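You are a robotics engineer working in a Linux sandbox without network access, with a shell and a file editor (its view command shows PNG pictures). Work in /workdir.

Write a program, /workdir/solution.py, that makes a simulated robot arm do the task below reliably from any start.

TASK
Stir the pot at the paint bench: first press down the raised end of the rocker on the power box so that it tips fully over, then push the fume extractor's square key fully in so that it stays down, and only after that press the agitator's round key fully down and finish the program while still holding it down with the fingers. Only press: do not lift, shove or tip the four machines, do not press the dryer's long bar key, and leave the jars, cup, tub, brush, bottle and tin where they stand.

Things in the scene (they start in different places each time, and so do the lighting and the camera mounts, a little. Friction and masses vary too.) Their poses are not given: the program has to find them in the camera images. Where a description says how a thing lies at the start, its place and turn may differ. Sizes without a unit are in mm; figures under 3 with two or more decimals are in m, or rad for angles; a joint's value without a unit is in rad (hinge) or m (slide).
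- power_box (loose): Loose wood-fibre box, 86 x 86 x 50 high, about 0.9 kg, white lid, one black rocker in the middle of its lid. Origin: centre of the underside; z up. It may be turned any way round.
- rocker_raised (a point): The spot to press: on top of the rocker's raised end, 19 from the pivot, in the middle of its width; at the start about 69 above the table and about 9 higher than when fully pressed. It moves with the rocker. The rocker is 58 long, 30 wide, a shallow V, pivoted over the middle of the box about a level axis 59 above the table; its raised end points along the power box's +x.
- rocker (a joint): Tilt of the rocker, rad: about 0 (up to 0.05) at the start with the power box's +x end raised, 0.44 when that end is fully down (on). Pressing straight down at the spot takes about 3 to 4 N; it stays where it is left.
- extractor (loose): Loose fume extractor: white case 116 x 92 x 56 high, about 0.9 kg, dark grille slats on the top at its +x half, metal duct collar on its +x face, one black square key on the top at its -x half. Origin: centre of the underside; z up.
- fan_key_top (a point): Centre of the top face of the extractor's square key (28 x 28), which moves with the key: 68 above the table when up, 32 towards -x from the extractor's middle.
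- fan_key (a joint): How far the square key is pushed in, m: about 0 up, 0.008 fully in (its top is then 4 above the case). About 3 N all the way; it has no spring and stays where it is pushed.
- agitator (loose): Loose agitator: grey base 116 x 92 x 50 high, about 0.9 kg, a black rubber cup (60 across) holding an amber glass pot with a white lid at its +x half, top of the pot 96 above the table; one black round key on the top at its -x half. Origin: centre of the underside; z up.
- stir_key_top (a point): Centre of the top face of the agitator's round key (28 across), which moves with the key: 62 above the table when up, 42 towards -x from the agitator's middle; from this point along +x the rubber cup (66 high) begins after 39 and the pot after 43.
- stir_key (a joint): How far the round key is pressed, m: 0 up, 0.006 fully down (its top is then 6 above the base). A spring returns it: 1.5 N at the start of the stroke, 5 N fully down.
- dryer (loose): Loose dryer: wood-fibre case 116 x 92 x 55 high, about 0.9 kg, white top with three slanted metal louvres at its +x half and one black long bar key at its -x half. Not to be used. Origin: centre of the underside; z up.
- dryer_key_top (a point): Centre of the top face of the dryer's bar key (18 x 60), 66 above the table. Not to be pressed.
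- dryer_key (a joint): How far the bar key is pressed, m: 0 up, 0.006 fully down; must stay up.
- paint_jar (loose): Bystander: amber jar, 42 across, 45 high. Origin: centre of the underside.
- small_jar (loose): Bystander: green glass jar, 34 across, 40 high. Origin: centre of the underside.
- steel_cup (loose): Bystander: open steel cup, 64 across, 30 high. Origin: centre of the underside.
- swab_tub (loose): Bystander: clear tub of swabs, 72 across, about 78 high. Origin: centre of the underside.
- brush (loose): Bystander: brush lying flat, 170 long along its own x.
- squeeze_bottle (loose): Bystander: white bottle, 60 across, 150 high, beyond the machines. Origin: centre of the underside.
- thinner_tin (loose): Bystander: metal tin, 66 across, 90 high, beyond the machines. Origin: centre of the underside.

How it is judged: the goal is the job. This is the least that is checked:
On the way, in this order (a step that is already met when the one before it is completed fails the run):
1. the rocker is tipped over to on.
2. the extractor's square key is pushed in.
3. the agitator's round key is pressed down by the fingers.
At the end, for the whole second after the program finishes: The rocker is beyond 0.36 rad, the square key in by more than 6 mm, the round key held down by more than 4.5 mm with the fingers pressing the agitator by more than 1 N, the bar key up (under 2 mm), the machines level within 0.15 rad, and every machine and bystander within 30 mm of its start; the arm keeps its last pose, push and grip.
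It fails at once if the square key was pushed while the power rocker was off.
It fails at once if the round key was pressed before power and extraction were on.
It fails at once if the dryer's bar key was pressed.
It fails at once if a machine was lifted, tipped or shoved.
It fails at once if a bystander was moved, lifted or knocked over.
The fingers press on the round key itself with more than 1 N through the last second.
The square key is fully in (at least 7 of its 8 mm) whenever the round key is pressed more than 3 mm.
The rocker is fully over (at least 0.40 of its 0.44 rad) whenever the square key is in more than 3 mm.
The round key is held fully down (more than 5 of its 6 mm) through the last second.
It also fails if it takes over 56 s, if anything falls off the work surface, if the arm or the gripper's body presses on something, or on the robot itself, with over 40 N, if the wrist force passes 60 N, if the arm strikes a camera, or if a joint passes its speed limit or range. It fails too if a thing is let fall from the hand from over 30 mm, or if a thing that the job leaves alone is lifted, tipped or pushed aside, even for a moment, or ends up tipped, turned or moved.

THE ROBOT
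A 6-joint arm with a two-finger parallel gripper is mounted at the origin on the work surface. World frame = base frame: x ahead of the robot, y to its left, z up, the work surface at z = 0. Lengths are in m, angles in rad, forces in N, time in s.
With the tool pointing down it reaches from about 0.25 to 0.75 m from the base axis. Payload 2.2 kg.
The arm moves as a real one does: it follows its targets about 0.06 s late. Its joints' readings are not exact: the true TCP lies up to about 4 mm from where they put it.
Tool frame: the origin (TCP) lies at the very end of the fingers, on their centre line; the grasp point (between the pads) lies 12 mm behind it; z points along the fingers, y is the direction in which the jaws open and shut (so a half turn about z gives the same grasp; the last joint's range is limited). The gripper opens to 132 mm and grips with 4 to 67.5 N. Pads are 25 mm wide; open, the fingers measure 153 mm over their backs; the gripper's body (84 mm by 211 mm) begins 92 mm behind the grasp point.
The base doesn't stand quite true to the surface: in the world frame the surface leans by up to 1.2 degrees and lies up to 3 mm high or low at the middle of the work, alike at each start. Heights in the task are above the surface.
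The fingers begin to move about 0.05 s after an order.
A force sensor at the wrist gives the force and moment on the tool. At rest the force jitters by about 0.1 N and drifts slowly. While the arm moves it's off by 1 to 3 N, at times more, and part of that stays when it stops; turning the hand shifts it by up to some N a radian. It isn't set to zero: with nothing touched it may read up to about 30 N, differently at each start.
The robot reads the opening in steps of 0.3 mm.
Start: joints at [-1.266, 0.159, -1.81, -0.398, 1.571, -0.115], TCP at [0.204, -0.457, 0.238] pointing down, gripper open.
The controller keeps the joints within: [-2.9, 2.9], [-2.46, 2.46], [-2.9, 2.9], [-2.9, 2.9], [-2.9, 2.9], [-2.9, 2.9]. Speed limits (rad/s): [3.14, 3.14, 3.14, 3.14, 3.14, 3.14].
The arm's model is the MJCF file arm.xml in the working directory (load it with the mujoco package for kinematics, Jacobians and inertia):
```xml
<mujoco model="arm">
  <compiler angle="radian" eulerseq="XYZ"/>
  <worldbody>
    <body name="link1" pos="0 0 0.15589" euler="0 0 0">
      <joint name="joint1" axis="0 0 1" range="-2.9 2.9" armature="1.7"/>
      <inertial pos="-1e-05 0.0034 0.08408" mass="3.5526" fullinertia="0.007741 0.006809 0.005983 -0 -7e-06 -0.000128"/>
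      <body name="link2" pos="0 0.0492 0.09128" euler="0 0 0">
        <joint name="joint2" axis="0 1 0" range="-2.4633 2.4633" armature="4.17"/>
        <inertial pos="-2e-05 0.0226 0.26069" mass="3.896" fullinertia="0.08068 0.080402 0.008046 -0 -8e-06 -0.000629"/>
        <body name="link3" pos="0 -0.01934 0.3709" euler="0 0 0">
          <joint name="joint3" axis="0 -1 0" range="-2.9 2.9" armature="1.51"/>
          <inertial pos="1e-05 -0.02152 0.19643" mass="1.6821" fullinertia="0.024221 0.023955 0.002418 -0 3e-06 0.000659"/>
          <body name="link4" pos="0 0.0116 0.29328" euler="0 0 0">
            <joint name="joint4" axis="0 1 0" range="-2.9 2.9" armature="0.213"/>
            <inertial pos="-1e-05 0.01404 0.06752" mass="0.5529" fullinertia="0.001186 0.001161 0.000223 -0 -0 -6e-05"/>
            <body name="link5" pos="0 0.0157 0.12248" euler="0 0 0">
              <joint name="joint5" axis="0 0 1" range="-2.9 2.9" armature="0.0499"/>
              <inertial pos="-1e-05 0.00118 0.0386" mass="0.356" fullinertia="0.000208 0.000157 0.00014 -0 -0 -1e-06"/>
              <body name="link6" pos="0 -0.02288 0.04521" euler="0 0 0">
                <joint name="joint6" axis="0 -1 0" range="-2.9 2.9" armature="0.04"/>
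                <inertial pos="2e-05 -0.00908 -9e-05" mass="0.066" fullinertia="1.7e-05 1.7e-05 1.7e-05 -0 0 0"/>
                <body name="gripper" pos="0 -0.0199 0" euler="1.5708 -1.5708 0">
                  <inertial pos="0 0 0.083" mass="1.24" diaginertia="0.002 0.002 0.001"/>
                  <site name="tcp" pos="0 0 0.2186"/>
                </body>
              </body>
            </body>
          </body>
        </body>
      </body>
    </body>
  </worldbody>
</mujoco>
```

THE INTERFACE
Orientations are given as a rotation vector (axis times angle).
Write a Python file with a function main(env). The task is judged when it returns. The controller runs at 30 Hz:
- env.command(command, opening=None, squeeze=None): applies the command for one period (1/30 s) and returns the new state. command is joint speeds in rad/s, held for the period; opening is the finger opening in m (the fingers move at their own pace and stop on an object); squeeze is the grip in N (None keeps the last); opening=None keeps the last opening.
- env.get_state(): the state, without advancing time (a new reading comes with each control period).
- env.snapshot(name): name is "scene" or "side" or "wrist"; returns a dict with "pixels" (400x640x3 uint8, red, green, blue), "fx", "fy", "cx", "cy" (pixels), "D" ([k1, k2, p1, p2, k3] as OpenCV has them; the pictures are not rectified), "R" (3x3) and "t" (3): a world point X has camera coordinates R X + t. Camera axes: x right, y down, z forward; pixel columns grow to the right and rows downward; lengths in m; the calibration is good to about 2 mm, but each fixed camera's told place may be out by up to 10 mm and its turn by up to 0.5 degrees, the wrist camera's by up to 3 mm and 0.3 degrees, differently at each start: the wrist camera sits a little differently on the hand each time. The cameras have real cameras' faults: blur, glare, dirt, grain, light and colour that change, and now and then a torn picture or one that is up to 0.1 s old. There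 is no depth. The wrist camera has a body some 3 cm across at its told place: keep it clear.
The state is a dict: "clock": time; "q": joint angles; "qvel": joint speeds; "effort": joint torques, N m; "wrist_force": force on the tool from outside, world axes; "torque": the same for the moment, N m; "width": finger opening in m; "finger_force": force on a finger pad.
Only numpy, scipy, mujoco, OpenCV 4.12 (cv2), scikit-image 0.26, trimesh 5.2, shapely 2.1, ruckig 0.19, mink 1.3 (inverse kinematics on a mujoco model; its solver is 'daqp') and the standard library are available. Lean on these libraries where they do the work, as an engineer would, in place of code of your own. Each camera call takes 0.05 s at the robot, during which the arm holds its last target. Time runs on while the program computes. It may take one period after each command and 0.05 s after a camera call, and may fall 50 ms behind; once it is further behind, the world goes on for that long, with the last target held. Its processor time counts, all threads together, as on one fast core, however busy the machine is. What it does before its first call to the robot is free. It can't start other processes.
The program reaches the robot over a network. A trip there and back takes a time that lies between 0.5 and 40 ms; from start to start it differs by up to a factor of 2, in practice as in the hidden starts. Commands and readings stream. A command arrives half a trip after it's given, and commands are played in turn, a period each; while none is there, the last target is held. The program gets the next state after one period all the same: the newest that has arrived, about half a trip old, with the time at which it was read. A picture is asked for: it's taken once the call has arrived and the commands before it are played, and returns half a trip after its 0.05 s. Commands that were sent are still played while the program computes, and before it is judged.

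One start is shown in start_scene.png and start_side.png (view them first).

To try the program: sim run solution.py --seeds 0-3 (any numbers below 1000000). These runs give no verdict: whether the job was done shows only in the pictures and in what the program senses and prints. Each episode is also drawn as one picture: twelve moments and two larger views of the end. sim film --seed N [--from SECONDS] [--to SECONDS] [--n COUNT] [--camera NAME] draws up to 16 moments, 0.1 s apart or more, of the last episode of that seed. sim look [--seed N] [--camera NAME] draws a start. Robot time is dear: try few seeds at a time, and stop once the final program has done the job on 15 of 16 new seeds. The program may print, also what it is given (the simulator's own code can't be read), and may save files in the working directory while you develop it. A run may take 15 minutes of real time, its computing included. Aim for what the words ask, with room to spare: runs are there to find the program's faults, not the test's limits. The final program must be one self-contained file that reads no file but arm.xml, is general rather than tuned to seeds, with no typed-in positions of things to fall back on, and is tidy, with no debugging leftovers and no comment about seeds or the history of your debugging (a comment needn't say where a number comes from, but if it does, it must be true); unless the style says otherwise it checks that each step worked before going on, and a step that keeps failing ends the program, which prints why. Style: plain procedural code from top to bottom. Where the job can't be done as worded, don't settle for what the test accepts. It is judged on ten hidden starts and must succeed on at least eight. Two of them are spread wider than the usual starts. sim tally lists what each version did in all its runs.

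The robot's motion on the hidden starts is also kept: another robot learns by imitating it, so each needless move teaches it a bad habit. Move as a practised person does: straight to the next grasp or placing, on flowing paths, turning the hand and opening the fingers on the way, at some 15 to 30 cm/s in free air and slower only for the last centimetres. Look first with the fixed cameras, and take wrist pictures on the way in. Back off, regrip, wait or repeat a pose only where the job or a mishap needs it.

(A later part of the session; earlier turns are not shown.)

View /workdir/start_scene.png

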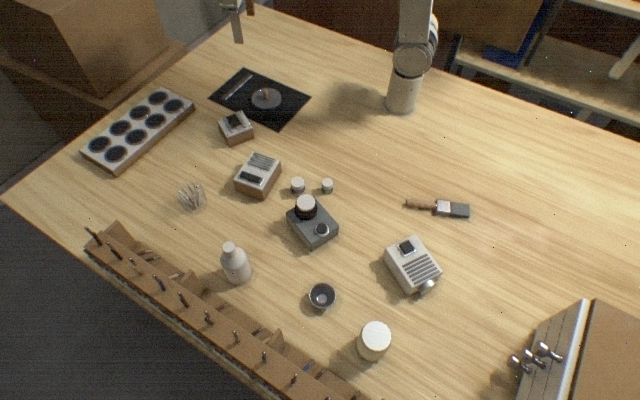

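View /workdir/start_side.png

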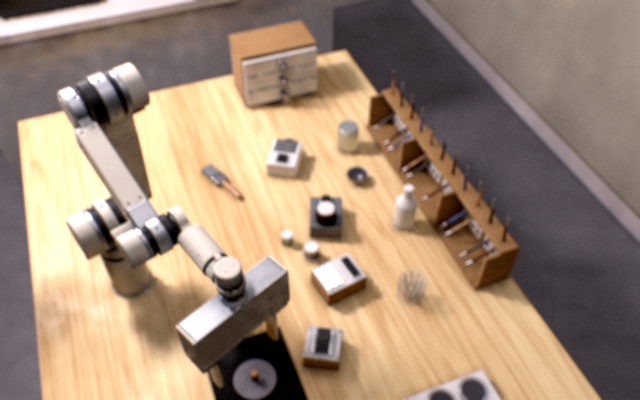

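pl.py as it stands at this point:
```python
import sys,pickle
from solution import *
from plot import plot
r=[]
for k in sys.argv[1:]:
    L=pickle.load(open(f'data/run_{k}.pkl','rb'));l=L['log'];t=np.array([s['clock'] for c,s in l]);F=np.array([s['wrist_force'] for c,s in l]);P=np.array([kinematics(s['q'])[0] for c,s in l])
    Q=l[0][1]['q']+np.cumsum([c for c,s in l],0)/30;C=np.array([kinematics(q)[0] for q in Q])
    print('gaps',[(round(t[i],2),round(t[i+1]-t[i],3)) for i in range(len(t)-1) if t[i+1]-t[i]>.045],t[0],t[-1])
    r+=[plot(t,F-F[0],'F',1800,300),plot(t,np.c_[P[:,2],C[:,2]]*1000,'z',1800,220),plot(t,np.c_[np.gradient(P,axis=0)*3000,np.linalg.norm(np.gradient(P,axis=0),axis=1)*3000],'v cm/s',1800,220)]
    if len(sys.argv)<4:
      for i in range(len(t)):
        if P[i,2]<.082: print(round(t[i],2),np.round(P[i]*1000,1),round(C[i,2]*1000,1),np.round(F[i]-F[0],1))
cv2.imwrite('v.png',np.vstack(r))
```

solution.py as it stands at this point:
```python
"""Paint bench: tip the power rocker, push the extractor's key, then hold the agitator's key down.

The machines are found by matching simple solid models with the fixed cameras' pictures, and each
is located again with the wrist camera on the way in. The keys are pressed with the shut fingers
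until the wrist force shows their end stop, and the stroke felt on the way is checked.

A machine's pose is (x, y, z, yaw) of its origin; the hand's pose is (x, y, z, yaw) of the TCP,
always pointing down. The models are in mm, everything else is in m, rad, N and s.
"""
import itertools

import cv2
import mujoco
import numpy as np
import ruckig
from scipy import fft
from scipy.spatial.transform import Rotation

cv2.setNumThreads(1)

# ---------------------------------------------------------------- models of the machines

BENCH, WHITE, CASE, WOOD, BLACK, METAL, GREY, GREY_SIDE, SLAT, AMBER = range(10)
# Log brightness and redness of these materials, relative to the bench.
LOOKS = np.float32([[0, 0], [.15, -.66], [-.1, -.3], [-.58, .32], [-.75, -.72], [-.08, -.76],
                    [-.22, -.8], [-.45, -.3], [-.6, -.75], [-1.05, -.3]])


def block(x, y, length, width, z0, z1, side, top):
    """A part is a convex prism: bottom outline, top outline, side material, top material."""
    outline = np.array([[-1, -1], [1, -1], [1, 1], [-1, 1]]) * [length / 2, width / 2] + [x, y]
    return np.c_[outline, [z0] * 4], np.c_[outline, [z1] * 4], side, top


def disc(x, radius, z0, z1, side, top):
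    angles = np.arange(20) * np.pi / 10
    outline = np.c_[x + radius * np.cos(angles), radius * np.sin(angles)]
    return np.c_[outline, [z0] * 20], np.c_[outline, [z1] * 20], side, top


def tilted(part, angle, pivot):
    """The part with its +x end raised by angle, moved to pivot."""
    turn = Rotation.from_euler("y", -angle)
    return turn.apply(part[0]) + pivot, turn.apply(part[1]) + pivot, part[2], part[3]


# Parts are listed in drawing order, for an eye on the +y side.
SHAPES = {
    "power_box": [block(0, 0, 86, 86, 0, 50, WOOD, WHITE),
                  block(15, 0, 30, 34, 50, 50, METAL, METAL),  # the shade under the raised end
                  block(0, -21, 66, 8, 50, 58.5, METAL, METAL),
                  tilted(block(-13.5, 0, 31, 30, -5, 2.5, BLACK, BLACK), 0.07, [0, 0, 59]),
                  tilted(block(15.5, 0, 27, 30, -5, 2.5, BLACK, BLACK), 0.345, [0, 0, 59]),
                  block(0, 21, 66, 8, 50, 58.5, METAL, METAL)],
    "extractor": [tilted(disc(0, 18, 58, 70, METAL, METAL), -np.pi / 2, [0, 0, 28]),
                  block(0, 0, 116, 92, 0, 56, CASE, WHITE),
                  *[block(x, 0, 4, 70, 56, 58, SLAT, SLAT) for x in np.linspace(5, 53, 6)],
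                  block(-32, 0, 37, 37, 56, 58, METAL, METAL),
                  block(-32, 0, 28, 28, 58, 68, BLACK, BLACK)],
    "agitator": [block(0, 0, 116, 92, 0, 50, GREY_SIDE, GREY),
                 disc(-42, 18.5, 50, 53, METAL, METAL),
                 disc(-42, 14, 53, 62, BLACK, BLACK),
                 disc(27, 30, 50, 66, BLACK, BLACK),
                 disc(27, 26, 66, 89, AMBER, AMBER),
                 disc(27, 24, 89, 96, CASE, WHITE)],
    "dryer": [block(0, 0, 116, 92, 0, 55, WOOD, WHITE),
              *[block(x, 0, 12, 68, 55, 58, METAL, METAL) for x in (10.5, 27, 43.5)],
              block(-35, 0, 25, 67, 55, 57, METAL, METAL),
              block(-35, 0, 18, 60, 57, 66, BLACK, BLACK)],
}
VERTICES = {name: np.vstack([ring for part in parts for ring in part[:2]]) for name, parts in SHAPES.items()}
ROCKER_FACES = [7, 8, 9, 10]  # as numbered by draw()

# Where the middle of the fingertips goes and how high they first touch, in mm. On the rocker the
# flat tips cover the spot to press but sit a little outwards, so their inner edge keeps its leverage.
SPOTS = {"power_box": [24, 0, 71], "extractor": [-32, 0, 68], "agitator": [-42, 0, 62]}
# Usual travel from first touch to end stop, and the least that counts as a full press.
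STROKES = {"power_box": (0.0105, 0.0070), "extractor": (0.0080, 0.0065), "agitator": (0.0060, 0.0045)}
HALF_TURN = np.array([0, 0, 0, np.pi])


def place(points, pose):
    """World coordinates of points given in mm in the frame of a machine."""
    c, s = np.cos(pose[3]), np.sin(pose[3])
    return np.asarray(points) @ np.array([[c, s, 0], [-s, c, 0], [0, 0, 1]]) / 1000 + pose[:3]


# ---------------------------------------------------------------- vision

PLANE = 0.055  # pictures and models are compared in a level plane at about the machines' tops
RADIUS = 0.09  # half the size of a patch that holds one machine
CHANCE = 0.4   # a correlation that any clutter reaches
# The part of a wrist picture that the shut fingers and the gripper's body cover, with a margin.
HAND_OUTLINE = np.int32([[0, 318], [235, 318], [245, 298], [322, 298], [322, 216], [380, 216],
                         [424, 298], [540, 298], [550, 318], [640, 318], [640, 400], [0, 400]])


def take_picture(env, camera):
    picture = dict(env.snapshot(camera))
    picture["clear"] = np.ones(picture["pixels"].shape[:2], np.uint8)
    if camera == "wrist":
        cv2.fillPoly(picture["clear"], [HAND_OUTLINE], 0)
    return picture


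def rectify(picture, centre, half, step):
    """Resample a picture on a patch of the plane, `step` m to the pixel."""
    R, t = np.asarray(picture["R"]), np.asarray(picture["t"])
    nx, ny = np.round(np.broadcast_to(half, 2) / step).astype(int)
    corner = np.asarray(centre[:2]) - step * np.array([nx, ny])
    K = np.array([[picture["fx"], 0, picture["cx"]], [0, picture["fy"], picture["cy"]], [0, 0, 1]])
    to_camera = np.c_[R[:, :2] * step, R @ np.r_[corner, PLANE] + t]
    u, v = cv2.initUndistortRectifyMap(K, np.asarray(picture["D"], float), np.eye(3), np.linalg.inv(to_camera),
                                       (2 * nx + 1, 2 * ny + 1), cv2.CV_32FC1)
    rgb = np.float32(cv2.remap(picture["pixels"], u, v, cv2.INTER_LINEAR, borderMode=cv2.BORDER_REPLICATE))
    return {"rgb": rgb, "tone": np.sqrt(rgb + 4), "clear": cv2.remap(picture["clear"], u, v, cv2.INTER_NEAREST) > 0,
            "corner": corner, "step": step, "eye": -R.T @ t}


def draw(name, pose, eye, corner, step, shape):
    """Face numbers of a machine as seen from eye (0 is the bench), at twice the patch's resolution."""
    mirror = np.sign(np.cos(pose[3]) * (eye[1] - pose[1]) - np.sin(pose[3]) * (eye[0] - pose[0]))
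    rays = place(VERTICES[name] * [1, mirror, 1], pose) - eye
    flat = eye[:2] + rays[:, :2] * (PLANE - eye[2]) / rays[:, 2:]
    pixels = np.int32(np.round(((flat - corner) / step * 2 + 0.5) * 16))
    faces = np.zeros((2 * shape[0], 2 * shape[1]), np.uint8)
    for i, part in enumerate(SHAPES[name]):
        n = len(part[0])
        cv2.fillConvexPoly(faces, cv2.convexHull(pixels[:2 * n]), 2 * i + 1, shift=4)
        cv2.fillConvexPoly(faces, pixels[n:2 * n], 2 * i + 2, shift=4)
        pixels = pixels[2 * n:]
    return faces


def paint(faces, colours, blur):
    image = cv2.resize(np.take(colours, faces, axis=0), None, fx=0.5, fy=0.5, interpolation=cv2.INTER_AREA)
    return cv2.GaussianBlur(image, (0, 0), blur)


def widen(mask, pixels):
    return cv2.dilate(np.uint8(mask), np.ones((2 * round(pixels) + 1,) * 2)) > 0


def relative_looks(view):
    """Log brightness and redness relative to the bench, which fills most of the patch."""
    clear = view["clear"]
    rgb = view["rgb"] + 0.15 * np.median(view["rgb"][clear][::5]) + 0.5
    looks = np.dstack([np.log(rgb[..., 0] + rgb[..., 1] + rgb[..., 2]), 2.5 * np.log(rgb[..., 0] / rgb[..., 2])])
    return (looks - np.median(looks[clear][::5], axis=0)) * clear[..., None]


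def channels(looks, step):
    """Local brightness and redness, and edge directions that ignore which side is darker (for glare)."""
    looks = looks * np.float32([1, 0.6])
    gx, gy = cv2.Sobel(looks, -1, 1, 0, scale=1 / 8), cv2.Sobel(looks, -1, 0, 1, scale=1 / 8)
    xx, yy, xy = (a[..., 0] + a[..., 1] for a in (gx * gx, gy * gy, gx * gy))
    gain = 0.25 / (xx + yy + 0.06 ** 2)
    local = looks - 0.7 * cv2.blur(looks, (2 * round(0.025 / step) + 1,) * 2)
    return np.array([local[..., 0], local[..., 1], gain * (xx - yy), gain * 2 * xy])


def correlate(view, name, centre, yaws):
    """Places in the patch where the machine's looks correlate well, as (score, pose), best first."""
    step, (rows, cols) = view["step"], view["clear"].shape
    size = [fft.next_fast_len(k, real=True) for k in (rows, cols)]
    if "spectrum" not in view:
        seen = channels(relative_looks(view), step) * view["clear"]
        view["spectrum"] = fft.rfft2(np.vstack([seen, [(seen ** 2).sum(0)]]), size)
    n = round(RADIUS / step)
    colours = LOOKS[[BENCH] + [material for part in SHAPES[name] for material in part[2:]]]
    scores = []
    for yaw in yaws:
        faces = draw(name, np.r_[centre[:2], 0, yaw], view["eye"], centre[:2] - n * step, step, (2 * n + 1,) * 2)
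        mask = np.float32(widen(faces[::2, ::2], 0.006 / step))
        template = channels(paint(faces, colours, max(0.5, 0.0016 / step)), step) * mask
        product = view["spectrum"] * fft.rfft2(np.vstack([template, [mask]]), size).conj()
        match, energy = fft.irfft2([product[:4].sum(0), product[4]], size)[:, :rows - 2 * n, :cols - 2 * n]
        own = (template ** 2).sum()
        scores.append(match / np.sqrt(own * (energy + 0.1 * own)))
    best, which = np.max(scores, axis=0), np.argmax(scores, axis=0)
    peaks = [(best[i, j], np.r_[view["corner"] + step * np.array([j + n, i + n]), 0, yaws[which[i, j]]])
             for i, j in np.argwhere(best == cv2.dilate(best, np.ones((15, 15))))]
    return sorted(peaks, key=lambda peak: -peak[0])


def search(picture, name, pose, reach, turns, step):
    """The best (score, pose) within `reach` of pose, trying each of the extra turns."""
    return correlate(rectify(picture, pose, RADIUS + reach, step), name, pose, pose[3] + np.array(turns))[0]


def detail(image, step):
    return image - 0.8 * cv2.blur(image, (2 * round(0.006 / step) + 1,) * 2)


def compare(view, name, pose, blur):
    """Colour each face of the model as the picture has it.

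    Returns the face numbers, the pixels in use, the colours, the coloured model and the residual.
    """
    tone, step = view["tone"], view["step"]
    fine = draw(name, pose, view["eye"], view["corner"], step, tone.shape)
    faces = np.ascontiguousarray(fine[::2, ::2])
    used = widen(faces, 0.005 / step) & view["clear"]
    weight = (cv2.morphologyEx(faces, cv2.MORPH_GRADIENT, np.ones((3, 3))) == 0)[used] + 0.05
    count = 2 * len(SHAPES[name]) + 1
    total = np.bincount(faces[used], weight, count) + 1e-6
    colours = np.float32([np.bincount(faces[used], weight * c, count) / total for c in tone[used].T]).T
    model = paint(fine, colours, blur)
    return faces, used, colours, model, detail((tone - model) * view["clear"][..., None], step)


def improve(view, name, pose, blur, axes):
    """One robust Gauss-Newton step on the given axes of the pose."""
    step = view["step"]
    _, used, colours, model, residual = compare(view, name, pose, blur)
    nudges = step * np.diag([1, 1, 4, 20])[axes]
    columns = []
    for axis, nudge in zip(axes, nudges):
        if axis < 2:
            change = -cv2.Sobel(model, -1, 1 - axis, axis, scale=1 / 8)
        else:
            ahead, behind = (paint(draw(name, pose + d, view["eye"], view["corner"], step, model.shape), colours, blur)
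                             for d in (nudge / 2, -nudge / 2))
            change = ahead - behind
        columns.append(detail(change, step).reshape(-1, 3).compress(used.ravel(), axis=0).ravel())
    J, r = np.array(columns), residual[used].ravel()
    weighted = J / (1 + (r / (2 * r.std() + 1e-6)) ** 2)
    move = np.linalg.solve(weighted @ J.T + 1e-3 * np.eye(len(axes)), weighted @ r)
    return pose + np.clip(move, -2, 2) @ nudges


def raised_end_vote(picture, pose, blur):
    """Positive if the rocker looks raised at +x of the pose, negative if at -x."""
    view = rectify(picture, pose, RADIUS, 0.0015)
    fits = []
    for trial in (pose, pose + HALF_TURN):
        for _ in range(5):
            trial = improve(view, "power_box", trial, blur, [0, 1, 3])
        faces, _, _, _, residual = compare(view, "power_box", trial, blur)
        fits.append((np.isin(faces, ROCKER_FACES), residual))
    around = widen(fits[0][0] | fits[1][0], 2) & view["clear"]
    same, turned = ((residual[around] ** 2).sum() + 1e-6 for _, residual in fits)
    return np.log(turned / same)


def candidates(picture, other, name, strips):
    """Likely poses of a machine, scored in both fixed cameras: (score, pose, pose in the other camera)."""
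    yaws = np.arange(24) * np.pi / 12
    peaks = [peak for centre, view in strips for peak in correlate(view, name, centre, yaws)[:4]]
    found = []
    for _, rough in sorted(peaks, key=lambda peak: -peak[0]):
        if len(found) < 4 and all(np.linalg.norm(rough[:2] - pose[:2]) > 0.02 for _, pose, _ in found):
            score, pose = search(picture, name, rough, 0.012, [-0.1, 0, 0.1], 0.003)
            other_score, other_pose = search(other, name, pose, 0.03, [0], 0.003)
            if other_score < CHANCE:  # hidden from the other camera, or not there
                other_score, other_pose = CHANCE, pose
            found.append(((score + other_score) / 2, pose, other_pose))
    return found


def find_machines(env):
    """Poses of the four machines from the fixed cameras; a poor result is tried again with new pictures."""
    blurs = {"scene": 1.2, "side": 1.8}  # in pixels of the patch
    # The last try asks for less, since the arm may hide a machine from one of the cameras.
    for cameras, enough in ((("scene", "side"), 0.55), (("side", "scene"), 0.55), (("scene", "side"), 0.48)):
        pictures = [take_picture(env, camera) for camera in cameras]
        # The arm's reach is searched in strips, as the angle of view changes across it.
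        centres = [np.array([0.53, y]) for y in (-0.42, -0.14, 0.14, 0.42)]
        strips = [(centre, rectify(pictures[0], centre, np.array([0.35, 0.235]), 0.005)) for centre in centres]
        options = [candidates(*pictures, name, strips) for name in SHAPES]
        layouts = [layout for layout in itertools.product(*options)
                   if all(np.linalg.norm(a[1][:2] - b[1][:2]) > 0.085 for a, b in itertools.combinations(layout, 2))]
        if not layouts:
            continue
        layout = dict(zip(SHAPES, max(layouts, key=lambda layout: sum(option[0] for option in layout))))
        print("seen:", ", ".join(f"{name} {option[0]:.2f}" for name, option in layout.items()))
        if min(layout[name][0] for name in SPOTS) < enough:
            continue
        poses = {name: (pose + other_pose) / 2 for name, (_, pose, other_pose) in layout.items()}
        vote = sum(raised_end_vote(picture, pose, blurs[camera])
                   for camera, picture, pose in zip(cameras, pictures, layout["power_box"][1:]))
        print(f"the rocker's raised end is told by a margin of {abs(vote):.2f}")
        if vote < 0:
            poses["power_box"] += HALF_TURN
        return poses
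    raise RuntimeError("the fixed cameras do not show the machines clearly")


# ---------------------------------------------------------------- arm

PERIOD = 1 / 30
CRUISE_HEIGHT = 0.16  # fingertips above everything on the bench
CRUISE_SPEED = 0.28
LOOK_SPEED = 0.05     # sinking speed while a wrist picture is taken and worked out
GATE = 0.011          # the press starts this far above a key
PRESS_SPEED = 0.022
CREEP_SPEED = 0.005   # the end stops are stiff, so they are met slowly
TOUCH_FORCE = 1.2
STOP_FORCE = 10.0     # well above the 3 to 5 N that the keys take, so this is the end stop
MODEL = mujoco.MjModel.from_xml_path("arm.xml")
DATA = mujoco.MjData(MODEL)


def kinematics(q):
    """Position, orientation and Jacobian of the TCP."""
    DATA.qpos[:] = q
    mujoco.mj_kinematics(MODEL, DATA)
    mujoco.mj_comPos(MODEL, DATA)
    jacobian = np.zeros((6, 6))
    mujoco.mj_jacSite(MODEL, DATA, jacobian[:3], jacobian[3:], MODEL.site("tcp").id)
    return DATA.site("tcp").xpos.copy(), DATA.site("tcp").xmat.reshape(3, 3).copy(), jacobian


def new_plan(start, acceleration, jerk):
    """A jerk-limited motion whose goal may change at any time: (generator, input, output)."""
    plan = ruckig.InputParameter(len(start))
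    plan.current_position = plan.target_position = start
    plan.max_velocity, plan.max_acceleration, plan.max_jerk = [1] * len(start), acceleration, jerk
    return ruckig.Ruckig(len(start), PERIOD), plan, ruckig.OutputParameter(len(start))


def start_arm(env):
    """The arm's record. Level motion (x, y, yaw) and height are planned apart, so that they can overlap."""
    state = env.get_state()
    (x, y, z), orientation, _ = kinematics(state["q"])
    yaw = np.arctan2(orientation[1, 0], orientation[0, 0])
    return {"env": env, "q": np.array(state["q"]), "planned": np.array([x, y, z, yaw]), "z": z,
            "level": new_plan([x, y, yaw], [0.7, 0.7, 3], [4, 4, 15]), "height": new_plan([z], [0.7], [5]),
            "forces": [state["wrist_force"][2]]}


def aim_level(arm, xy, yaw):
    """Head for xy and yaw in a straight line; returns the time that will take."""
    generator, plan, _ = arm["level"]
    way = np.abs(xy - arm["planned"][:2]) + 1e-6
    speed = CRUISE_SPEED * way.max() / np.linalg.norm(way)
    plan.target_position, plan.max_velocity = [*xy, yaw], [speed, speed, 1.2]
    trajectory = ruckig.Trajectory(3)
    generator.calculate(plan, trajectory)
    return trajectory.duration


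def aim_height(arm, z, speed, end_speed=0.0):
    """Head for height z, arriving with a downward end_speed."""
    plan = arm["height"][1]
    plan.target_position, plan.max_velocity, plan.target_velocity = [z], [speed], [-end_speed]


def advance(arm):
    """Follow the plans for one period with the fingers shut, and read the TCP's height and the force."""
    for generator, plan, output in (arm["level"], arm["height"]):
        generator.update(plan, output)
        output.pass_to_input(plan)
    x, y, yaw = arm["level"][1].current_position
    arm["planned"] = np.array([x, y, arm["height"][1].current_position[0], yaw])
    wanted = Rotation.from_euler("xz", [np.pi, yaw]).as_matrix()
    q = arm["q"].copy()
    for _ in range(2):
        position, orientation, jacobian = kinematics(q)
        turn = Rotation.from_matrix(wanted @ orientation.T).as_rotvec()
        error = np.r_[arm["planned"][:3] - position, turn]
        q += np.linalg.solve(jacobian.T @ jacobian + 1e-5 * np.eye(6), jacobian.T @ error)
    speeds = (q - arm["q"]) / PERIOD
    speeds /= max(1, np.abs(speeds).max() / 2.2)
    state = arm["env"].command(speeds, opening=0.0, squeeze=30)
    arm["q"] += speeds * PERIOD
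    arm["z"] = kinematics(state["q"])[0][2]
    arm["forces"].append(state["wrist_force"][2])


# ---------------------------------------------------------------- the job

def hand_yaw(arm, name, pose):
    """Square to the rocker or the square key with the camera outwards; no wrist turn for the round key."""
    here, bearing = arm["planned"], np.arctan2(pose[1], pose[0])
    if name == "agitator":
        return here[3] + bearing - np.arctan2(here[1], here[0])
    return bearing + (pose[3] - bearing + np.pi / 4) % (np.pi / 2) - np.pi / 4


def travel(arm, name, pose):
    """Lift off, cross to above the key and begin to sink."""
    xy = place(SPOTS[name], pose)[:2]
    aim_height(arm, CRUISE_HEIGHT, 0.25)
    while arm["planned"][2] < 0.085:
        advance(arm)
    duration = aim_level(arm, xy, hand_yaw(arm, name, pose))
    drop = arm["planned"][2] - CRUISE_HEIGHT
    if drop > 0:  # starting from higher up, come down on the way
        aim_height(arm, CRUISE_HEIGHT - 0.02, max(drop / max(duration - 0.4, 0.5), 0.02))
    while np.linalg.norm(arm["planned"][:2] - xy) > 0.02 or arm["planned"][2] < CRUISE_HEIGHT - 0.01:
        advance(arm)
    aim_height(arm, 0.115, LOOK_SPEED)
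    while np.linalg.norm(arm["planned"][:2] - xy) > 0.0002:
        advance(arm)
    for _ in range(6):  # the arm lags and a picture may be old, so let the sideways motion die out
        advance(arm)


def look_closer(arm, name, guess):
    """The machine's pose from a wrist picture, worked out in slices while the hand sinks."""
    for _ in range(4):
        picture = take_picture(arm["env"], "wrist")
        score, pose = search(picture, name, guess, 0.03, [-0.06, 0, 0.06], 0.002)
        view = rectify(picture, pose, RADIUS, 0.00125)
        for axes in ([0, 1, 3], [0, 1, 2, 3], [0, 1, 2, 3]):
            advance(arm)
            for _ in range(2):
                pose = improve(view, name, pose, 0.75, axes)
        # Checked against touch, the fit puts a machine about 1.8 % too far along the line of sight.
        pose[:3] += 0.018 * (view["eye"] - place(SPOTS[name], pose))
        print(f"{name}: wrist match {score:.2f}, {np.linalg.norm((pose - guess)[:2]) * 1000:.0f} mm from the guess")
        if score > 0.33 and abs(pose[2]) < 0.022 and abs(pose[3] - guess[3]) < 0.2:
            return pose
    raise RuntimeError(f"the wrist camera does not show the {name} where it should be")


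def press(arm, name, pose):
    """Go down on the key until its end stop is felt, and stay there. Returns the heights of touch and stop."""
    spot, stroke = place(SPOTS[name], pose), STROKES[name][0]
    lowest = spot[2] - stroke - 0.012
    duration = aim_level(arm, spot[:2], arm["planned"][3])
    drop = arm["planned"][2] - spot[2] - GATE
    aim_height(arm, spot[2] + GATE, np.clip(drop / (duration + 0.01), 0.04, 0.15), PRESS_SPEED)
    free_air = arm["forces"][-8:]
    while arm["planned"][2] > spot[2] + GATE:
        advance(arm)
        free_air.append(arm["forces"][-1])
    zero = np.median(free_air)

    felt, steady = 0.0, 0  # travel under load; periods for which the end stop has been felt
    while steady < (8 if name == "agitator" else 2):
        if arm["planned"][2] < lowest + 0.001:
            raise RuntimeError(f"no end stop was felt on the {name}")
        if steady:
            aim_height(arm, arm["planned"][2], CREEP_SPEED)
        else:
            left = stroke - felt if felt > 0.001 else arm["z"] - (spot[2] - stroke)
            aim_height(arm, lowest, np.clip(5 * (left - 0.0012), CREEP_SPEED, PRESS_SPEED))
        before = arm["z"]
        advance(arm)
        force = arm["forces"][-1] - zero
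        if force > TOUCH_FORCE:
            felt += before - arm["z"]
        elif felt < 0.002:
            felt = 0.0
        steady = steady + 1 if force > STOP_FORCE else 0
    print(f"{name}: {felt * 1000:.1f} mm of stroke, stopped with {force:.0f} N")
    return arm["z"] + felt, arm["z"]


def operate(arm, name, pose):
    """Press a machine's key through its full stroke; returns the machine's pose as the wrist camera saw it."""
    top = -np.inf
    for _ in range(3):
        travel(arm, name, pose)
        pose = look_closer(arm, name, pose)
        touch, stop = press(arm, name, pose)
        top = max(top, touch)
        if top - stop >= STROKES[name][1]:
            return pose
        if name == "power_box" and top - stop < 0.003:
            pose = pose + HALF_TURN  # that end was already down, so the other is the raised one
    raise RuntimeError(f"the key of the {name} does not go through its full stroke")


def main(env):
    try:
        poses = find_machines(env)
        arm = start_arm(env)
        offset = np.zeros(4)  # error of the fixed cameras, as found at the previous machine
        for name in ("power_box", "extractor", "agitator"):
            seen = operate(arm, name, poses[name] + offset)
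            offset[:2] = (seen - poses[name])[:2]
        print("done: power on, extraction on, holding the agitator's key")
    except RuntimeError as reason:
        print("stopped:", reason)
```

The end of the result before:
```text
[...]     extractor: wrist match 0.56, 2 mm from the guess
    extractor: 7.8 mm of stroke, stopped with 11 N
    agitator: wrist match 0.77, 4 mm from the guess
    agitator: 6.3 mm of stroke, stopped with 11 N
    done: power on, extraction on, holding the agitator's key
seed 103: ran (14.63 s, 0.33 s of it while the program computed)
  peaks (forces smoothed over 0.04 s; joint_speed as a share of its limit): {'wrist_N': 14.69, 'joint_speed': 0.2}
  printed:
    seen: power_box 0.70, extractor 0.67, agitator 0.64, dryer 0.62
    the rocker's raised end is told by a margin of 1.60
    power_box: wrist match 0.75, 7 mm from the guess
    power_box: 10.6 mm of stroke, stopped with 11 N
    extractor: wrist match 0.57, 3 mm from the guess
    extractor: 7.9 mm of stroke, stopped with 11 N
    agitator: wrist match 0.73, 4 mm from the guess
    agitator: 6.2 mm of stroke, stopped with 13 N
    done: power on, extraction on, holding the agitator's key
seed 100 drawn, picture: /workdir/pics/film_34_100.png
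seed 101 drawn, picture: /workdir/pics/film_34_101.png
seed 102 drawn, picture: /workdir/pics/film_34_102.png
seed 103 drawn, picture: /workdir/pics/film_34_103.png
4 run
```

```bash
cd /workdir; python - <<'E'
s=open('solution.py').read()
def rep(a,b):
    global s
    assert a in s,a
    s=s.replace(a,b)
rep('''    while np.linalg.norm(arm["planned"][:2] - xy) > 0.02 or arm["planned"][2] < CRUISE_HEIGHT - 0.01:
''','''    else:
        while arm["planned"][2] < CRUISE_HEIGHT - 0.01:
            advance(arm)
    while np.linalg.norm(arm["planned"][:2] - xy) > 0.02:
''')
rep('''        free_air.append(arm["forces"][-1])
''','''        free_air.append(arm["forces"][-1])
        if free_air[-1] - np.median(free_air) > STOP_FORCE:
            raise RuntimeError(f"the fingers met something above the {name}'s key")
''')
rep("fingertips above everything on the bench","fingertips above the machines and the things around them")
open('solution.py','w').write(s)
E
sim run solution.py --seeds 200-207 | grep -v drawn | sed 's/(forces.*limit)//'
```

```text
seed 200: ran (17.36 s, 0.33 s of it while the program computed)
  peaks : {'wrist_N': 16.64, 'joint_speed': 0.21}
  printed:
    seen: power_box 0.73, extractor 0.64, agitator 0.67, dryer 0.70
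    the rocker's raised end is told by a margin of 1.92
    power_box: wrist match 0.76, 2 mm from the guess
    power_box: 10.6 mm of stroke, stopped with 11 N
    extractor: wrist match 0.75, 2 mm from the guess
    extractor: 8.2 mm of stroke, stopped with 13 N
    agitator: wrist match 0.74, 7 mm from the guess
    agitator: 6.2 mm of stroke, stopped with 11 N
    done: power on, extraction on, holding the agitator's key
seed 201: ran (14.69 s, 0.29 s of it while the program computed)
  peaks : {'wrist_N': 14.32, 'joint_speed': 0.32}
  printed:
    seen: power_box 0.80, extractor 0.64, agitator 0.78, dryer 0.79
    the rocker's raised end is told by a margin of 2.01
    power_box: wrist match 0.52, 9 mm from the guess
    power_box: 11.3 mm of stroke, stopped with 11 N
    extractor: wrist match 0.73, 2 mm from the guess
    extractor: 8.3 mm of stroke, stopped with 14 N
    agitator: wrist match 0.74, 3 mm from the guess
    agitator: 6.6 mm of stroke, stopped with 11 N
    done: power on, extraction on, holding the agitator's key
seed 202: ran (15.61 s, 0.2 s of it while the program computed)
  peaks : {'wrist_N': 13.91, 'joint_speed': 0.24}
  printed:
    seen: power_box 0.76, extractor 0.67, agitator 0.75, dryer 0.71
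    the rocker's raised end is told by a margin of 1.55
    power_box: wrist match 0.54, 7 mm from the guess
    power_box: 11.2 mm of stroke, stopped with 11 N
    extractor: wrist match 0.66, 2 mm from the guess
    extractor: 8.2 mm of stroke, stopped with 12 N
    agitator: wrist match 0.72, 1 mm from the guess
    agitator: 6.6 mm of stroke, stopped with 12 N
    done: power on, extraction on, holding the agitator's key
seed 203: ran (17.52 s, 0.28 s of it while the program computed)
  peaks : {'wrist_N': 15.93, 'joint_speed': 0.31}
  printed:
    seen: power_box 0.72, extractor 0.65, agitator 0.72, dryer 0.65
    the rocker's raised end is told by a margin of 0.61
    power_box: wrist match 0.66, 10 mm from the guess
    power_box: 9.6 mm of stroke, stopped with 12 N
    extractor: wrist match 0.71, 5 mm from the guess
    extractor: 7.8 mm of stroke, stopped with 11 N
    agitator: wrist match 0.74, 3 mm from the guess
    agitator: 6.1 mm of stroke, stopped with 11 N
    done: power on, extraction on, holding the agitator's key
seed 204: ran (15.69 s, 0.35 s of it while the program computed)
  peaks : {'wrist_N': 18.46, 'joint_speed': 0.29}
  printed:
    seen: power_box 0.68, extractor 0.67, agitator 0.79, dryer 0.74
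    the rocker's raised end is told by a margin of 1.16
    power_box: wrist match 0.71, 2 mm from the guess
    power_box: 10.3 mm of stroke, stopped with 14 N
    extractor: wrist match 0.62, 6 mm from the guess
    extractor: 7.6 mm of stroke, stopped with 11 N
    agitator: wrist match 0.45, 2 mm from the guess
    agitator: 5.5 mm of stroke, stopped with 12 N
    done: power on, extraction on, holding the agitator's key
seed 205: ran (16.3 s, 0.22 s of it while the program computed)
  peaks : {'wrist_N': 23.08, 'joint_speed': 0.22}
  printed:
    seen: power_box 0.74, extractor 0.65, agitator 0.77, dryer 0.75
    the rocker's raised end is told by a margin of 0.77
    power_box: wrist match 0.51, 4 mm from the guess
    power_box: 10.1 mm of stroke, stopped with 11 N
    extractor: wrist match 0.69, 1 mm from the guess
    extractor: 0.6 mm of stroke, stopped with 14 N
    extractor: wrist match 0.71, 1 mm from the guess
    extractor: 1.2 mm of stroke, stopped with 14 N
    extractor: wrist match 0.71, 0 mm from the guess
    extractor: 1.4 mm of stroke, stopped with 14 N
    stopped: the key of the extractor does not go through its full stroke
seed 206: ran (16.21 s, 0.31 s of it while the program computed)
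  peaks : {'wrist_N': 14.26, 'joint_speed': 0.31}
  printed:
    seen: power_box 0.76, extractor 0.65, agitator 0.73, dryer 0.71
    the rocker's raised end is told by a margin of 1.51
    power_box: wrist match 0.74, 2 mm from the guess
    power_box: 10.6 mm of stroke, stopped with 11 N
    extractor: wrist match 0.57, 2 mm from the guess
    extractor: 7.8 mm of stroke, stopped with 12 N
    agitator: wrist match 0.60, 9 mm from the guess
    agitator: 6.3 mm of stroke, stopped with 11 N
    done: power on, extraction on, holding the agitator's key
seed 207: ran (16.76 s, 0.28 s of it while the program computed)
  peaks : {'wrist_N': 13.08, 'joint_speed': 0.2}
  printed:
    seen: power_box 0.74, extractor 0.71, agitator 0.74, dryer 0.73
    the rocker's raised end is told by a margin of 1.53
    power_box: wrist match 0.63, 14 mm from the guess
    power_box: 10.3 mm of stroke, stopped with 11 N
    extractor: wrist match 0.71, 6 mm from the guess
    extractor: 8.0 mm of stroke, stopped with 11 N
    agitator: wrist match 0.67, 3 mm from the guess
    agitator: 6.2 mm of stroke, stopped with 12 N
    done: power on, extraction on, holding the agitator's key
8 run
```

```bash
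cd /workdir; cat solution.py wrap2.txt wrap.txt > dev.py; sim run dev.py --seeds 205 | tee o.txt; K=$(grep key\ [0-9] o.txt | awk '{print $2}'); python pl.py $K | awk '$1>5.5 && $1<10' | head -90; python -c "
import pickle,cv2,numpy as np
L=pickle.load(open('data/run_$K.pkl','rb'));P=[p['pixels'][60:330,180:500,::-1] for n,p,i in L['pics'][2:8]]
cv2.imwrite('v2.png',cv2.resize(np.vstack([np.hstack(P[0::2]),np.hstack(P[1::2])]),None,fx=2,fy=2))"
```

View /workdir/v.png

View /workdir/v2.png

```text
seed 205: ran (17.51 s, 0.11 s of it while the program computed)
  peaks (forces smoothed over 0.04 s; joint_speed as a share of its limit): {'wrist_N': 22.82, 'joint_speed': 0.22}
  printed:
    seen: power_box 0.74, extractor 0.65, agitator 0.77, dryer 0.75
    the rocker's raised end is told by a margin of 0.77
    power_box: wrist match 0.56, 4 mm from the guess
    power_box: 10.5 mm of stroke, stopped with 12 N
      dz 0.1
    extractor: wrist match 0.69, 1 mm from the guess
    extractor: 1.3 mm of stroke, stopped with 14 N
      dz 0.8
    extractor: wrist match 0.73, 0 mm from the guess
    extractor: 0.9 mm of stroke, stopped with 15 N
      dz 0.5
    extractor: wrist match 0.71, 1 mm from the guess
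    extractor: 1.1 mm of stroke, stopped with 15 N
      dz 0.5
    stopped: the key of the extractor does not go through its full stroke
    key 31761
seed 205 drawn, picture: /workdir/pics/film_43_205.png
1 run
5.53 [598.1  68.1  59.6] 57.0 [ 0.5  1.3 12.3]
5.62 [598.1  68.1  59.6] 57.0 [-0.2  1.3 13.3]
5.66 [598.1  68.1  59.6] 57.4 [-0.1  1.3 13.4]
5.69 [598.1  68.1  59.6] 58.4 [-0.2  1.3 13.2]
5.72 [598.1  68.1  59.6] 60.1 [-0.2  1.4 13.3]
5.76 [598.1  68.1  59.6] 62.6 [ 3.   1.5 12.6]
5.79 [597.5  68.1  59.8] 65.8 [7.4 0.8 5.3]
5.82 [595.6  68.   60. ] 69.9 [ 3.5 -0.1  1.8]
5.86 [592.9  68.   60.7] 74.7 [ 0.5 -0.1 -1.8]
5.89 [590.4  67.9  62.6] 80.3 [-0.1  0.1 -1.1]
5.92 [589.1  67.9  66.2] 86.6 [-0.2 -0.6 -1.1]
5.96 [588.7  67.9  71.5] 93.5 [-0.7 -0.5 -1.2]
5.99 [588.9  67.9  78.1] 100.7 [-0.3  0.4 -0.7]
8.88 [520.5 489.5  81.7] 79.0 [-0.3 -0.1 -1.1]
8.91 [520.5 489.4  79.1] 77.6 [-0.3  0.1 -0.9]
8.94 [520.5 489.4  77.3] 76.6 [ 0.2 -0.1 -0.5]
8.98 [520.6 489.5  76.3] 75.8 [ 0.6  0.2 -0.4]
9.01 [520.8 489.7  75.9] 75.0 [ 0.3  0.1 -0.3]
9.04 [521.1 489.9  75.8] 74.3 [ 0.3 -0.2  0. ]
9.07 [521.3 490.1  75.6] 73.6 [ 0.2 -0.   0.5]
9.11 [521.5 490.2  75.3] 72.8 [0.2 0.1 0.4]
9.14 [521.6 490.3  74.9] 72.1 [-0.1  0.3  0.4]
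9.18 [521.6 490.3  74.2] 71.4 [-0.1 -0.1  0.4]
9.21 [521.5 490.3  73.4] 70.6 [-0.2 -0.1  0.2]
9.24 [521.5 490.2  72.6] 69.9 [-0.4  0.1  0.3]
9.28 [521.4 490.2  71.7] 69.2 [-0.5  0.1  0.4]
9.31 [521.4 490.1  70.9] 68.4 [-0.3 -0.   0.1]
9.34 [521.3 490.1  70. ] 67.7 [-0.1  0.3  0.2]
9.38 [521.3 490.1  69.2] 67.0 [-0.2  0.1  0.2]
9.41 [521.3 490.1  68.5] 66.2 [-0.1  0.3  0.4]
9.44 [521.3 490.1  67.7] 65.5 [-0.2  0.3  0.3]
9.48 [521.3 490.1  66.9] 64.8 [ 0.   0.5 -0. ]
9.51 [521.3 490.1  66.2] 64.0 [ 0.2  0.4 -0. ]
9.54 [521.3 490.   65.4] 63.3 [0.1 0.3 0.1]
9.57 [521.3 490.1  64.7] 62.6 [-0.7 -2.2  2.5]
9.61 [521.7 490.4  64.6] 61.8 [-1.2 -0.5  4.9]
9.64 [522.1 490.8  64.5] 61.1 [-0.9 -0.7  4.8]
9.68 [522.4 491.   64.4] 60.4 [-1.5 -1.5  7.2]
9.71 [522.7 491.3  64.3] 59.6 [-2.9 -3.9  9.7]
9.74 [523.  491.5  64.2] 58.9 [-4.2 -6.3 12.1]
9.78 [523.3 491.7  64.1] 58.2 [-6.2 -8.9 14.2]
9.86 [523.7 492.   64. ] 57.7 [ -6.8 -10.8  15.5]
9.89 [523.7 492.   64. ] 57.5 [ -7.6 -12.   16.8]
9.93 [523.8 492.1  64. ] 58.0 [ -7.7 -12.3  17.1]
9.96 [523.8 492.1  64. ] 59.1 [ -7.4 -11.8  16.8]
9.99 [523.8 492.1  64. ] 61.0 [ -7.3 -11.7  16.7]
```

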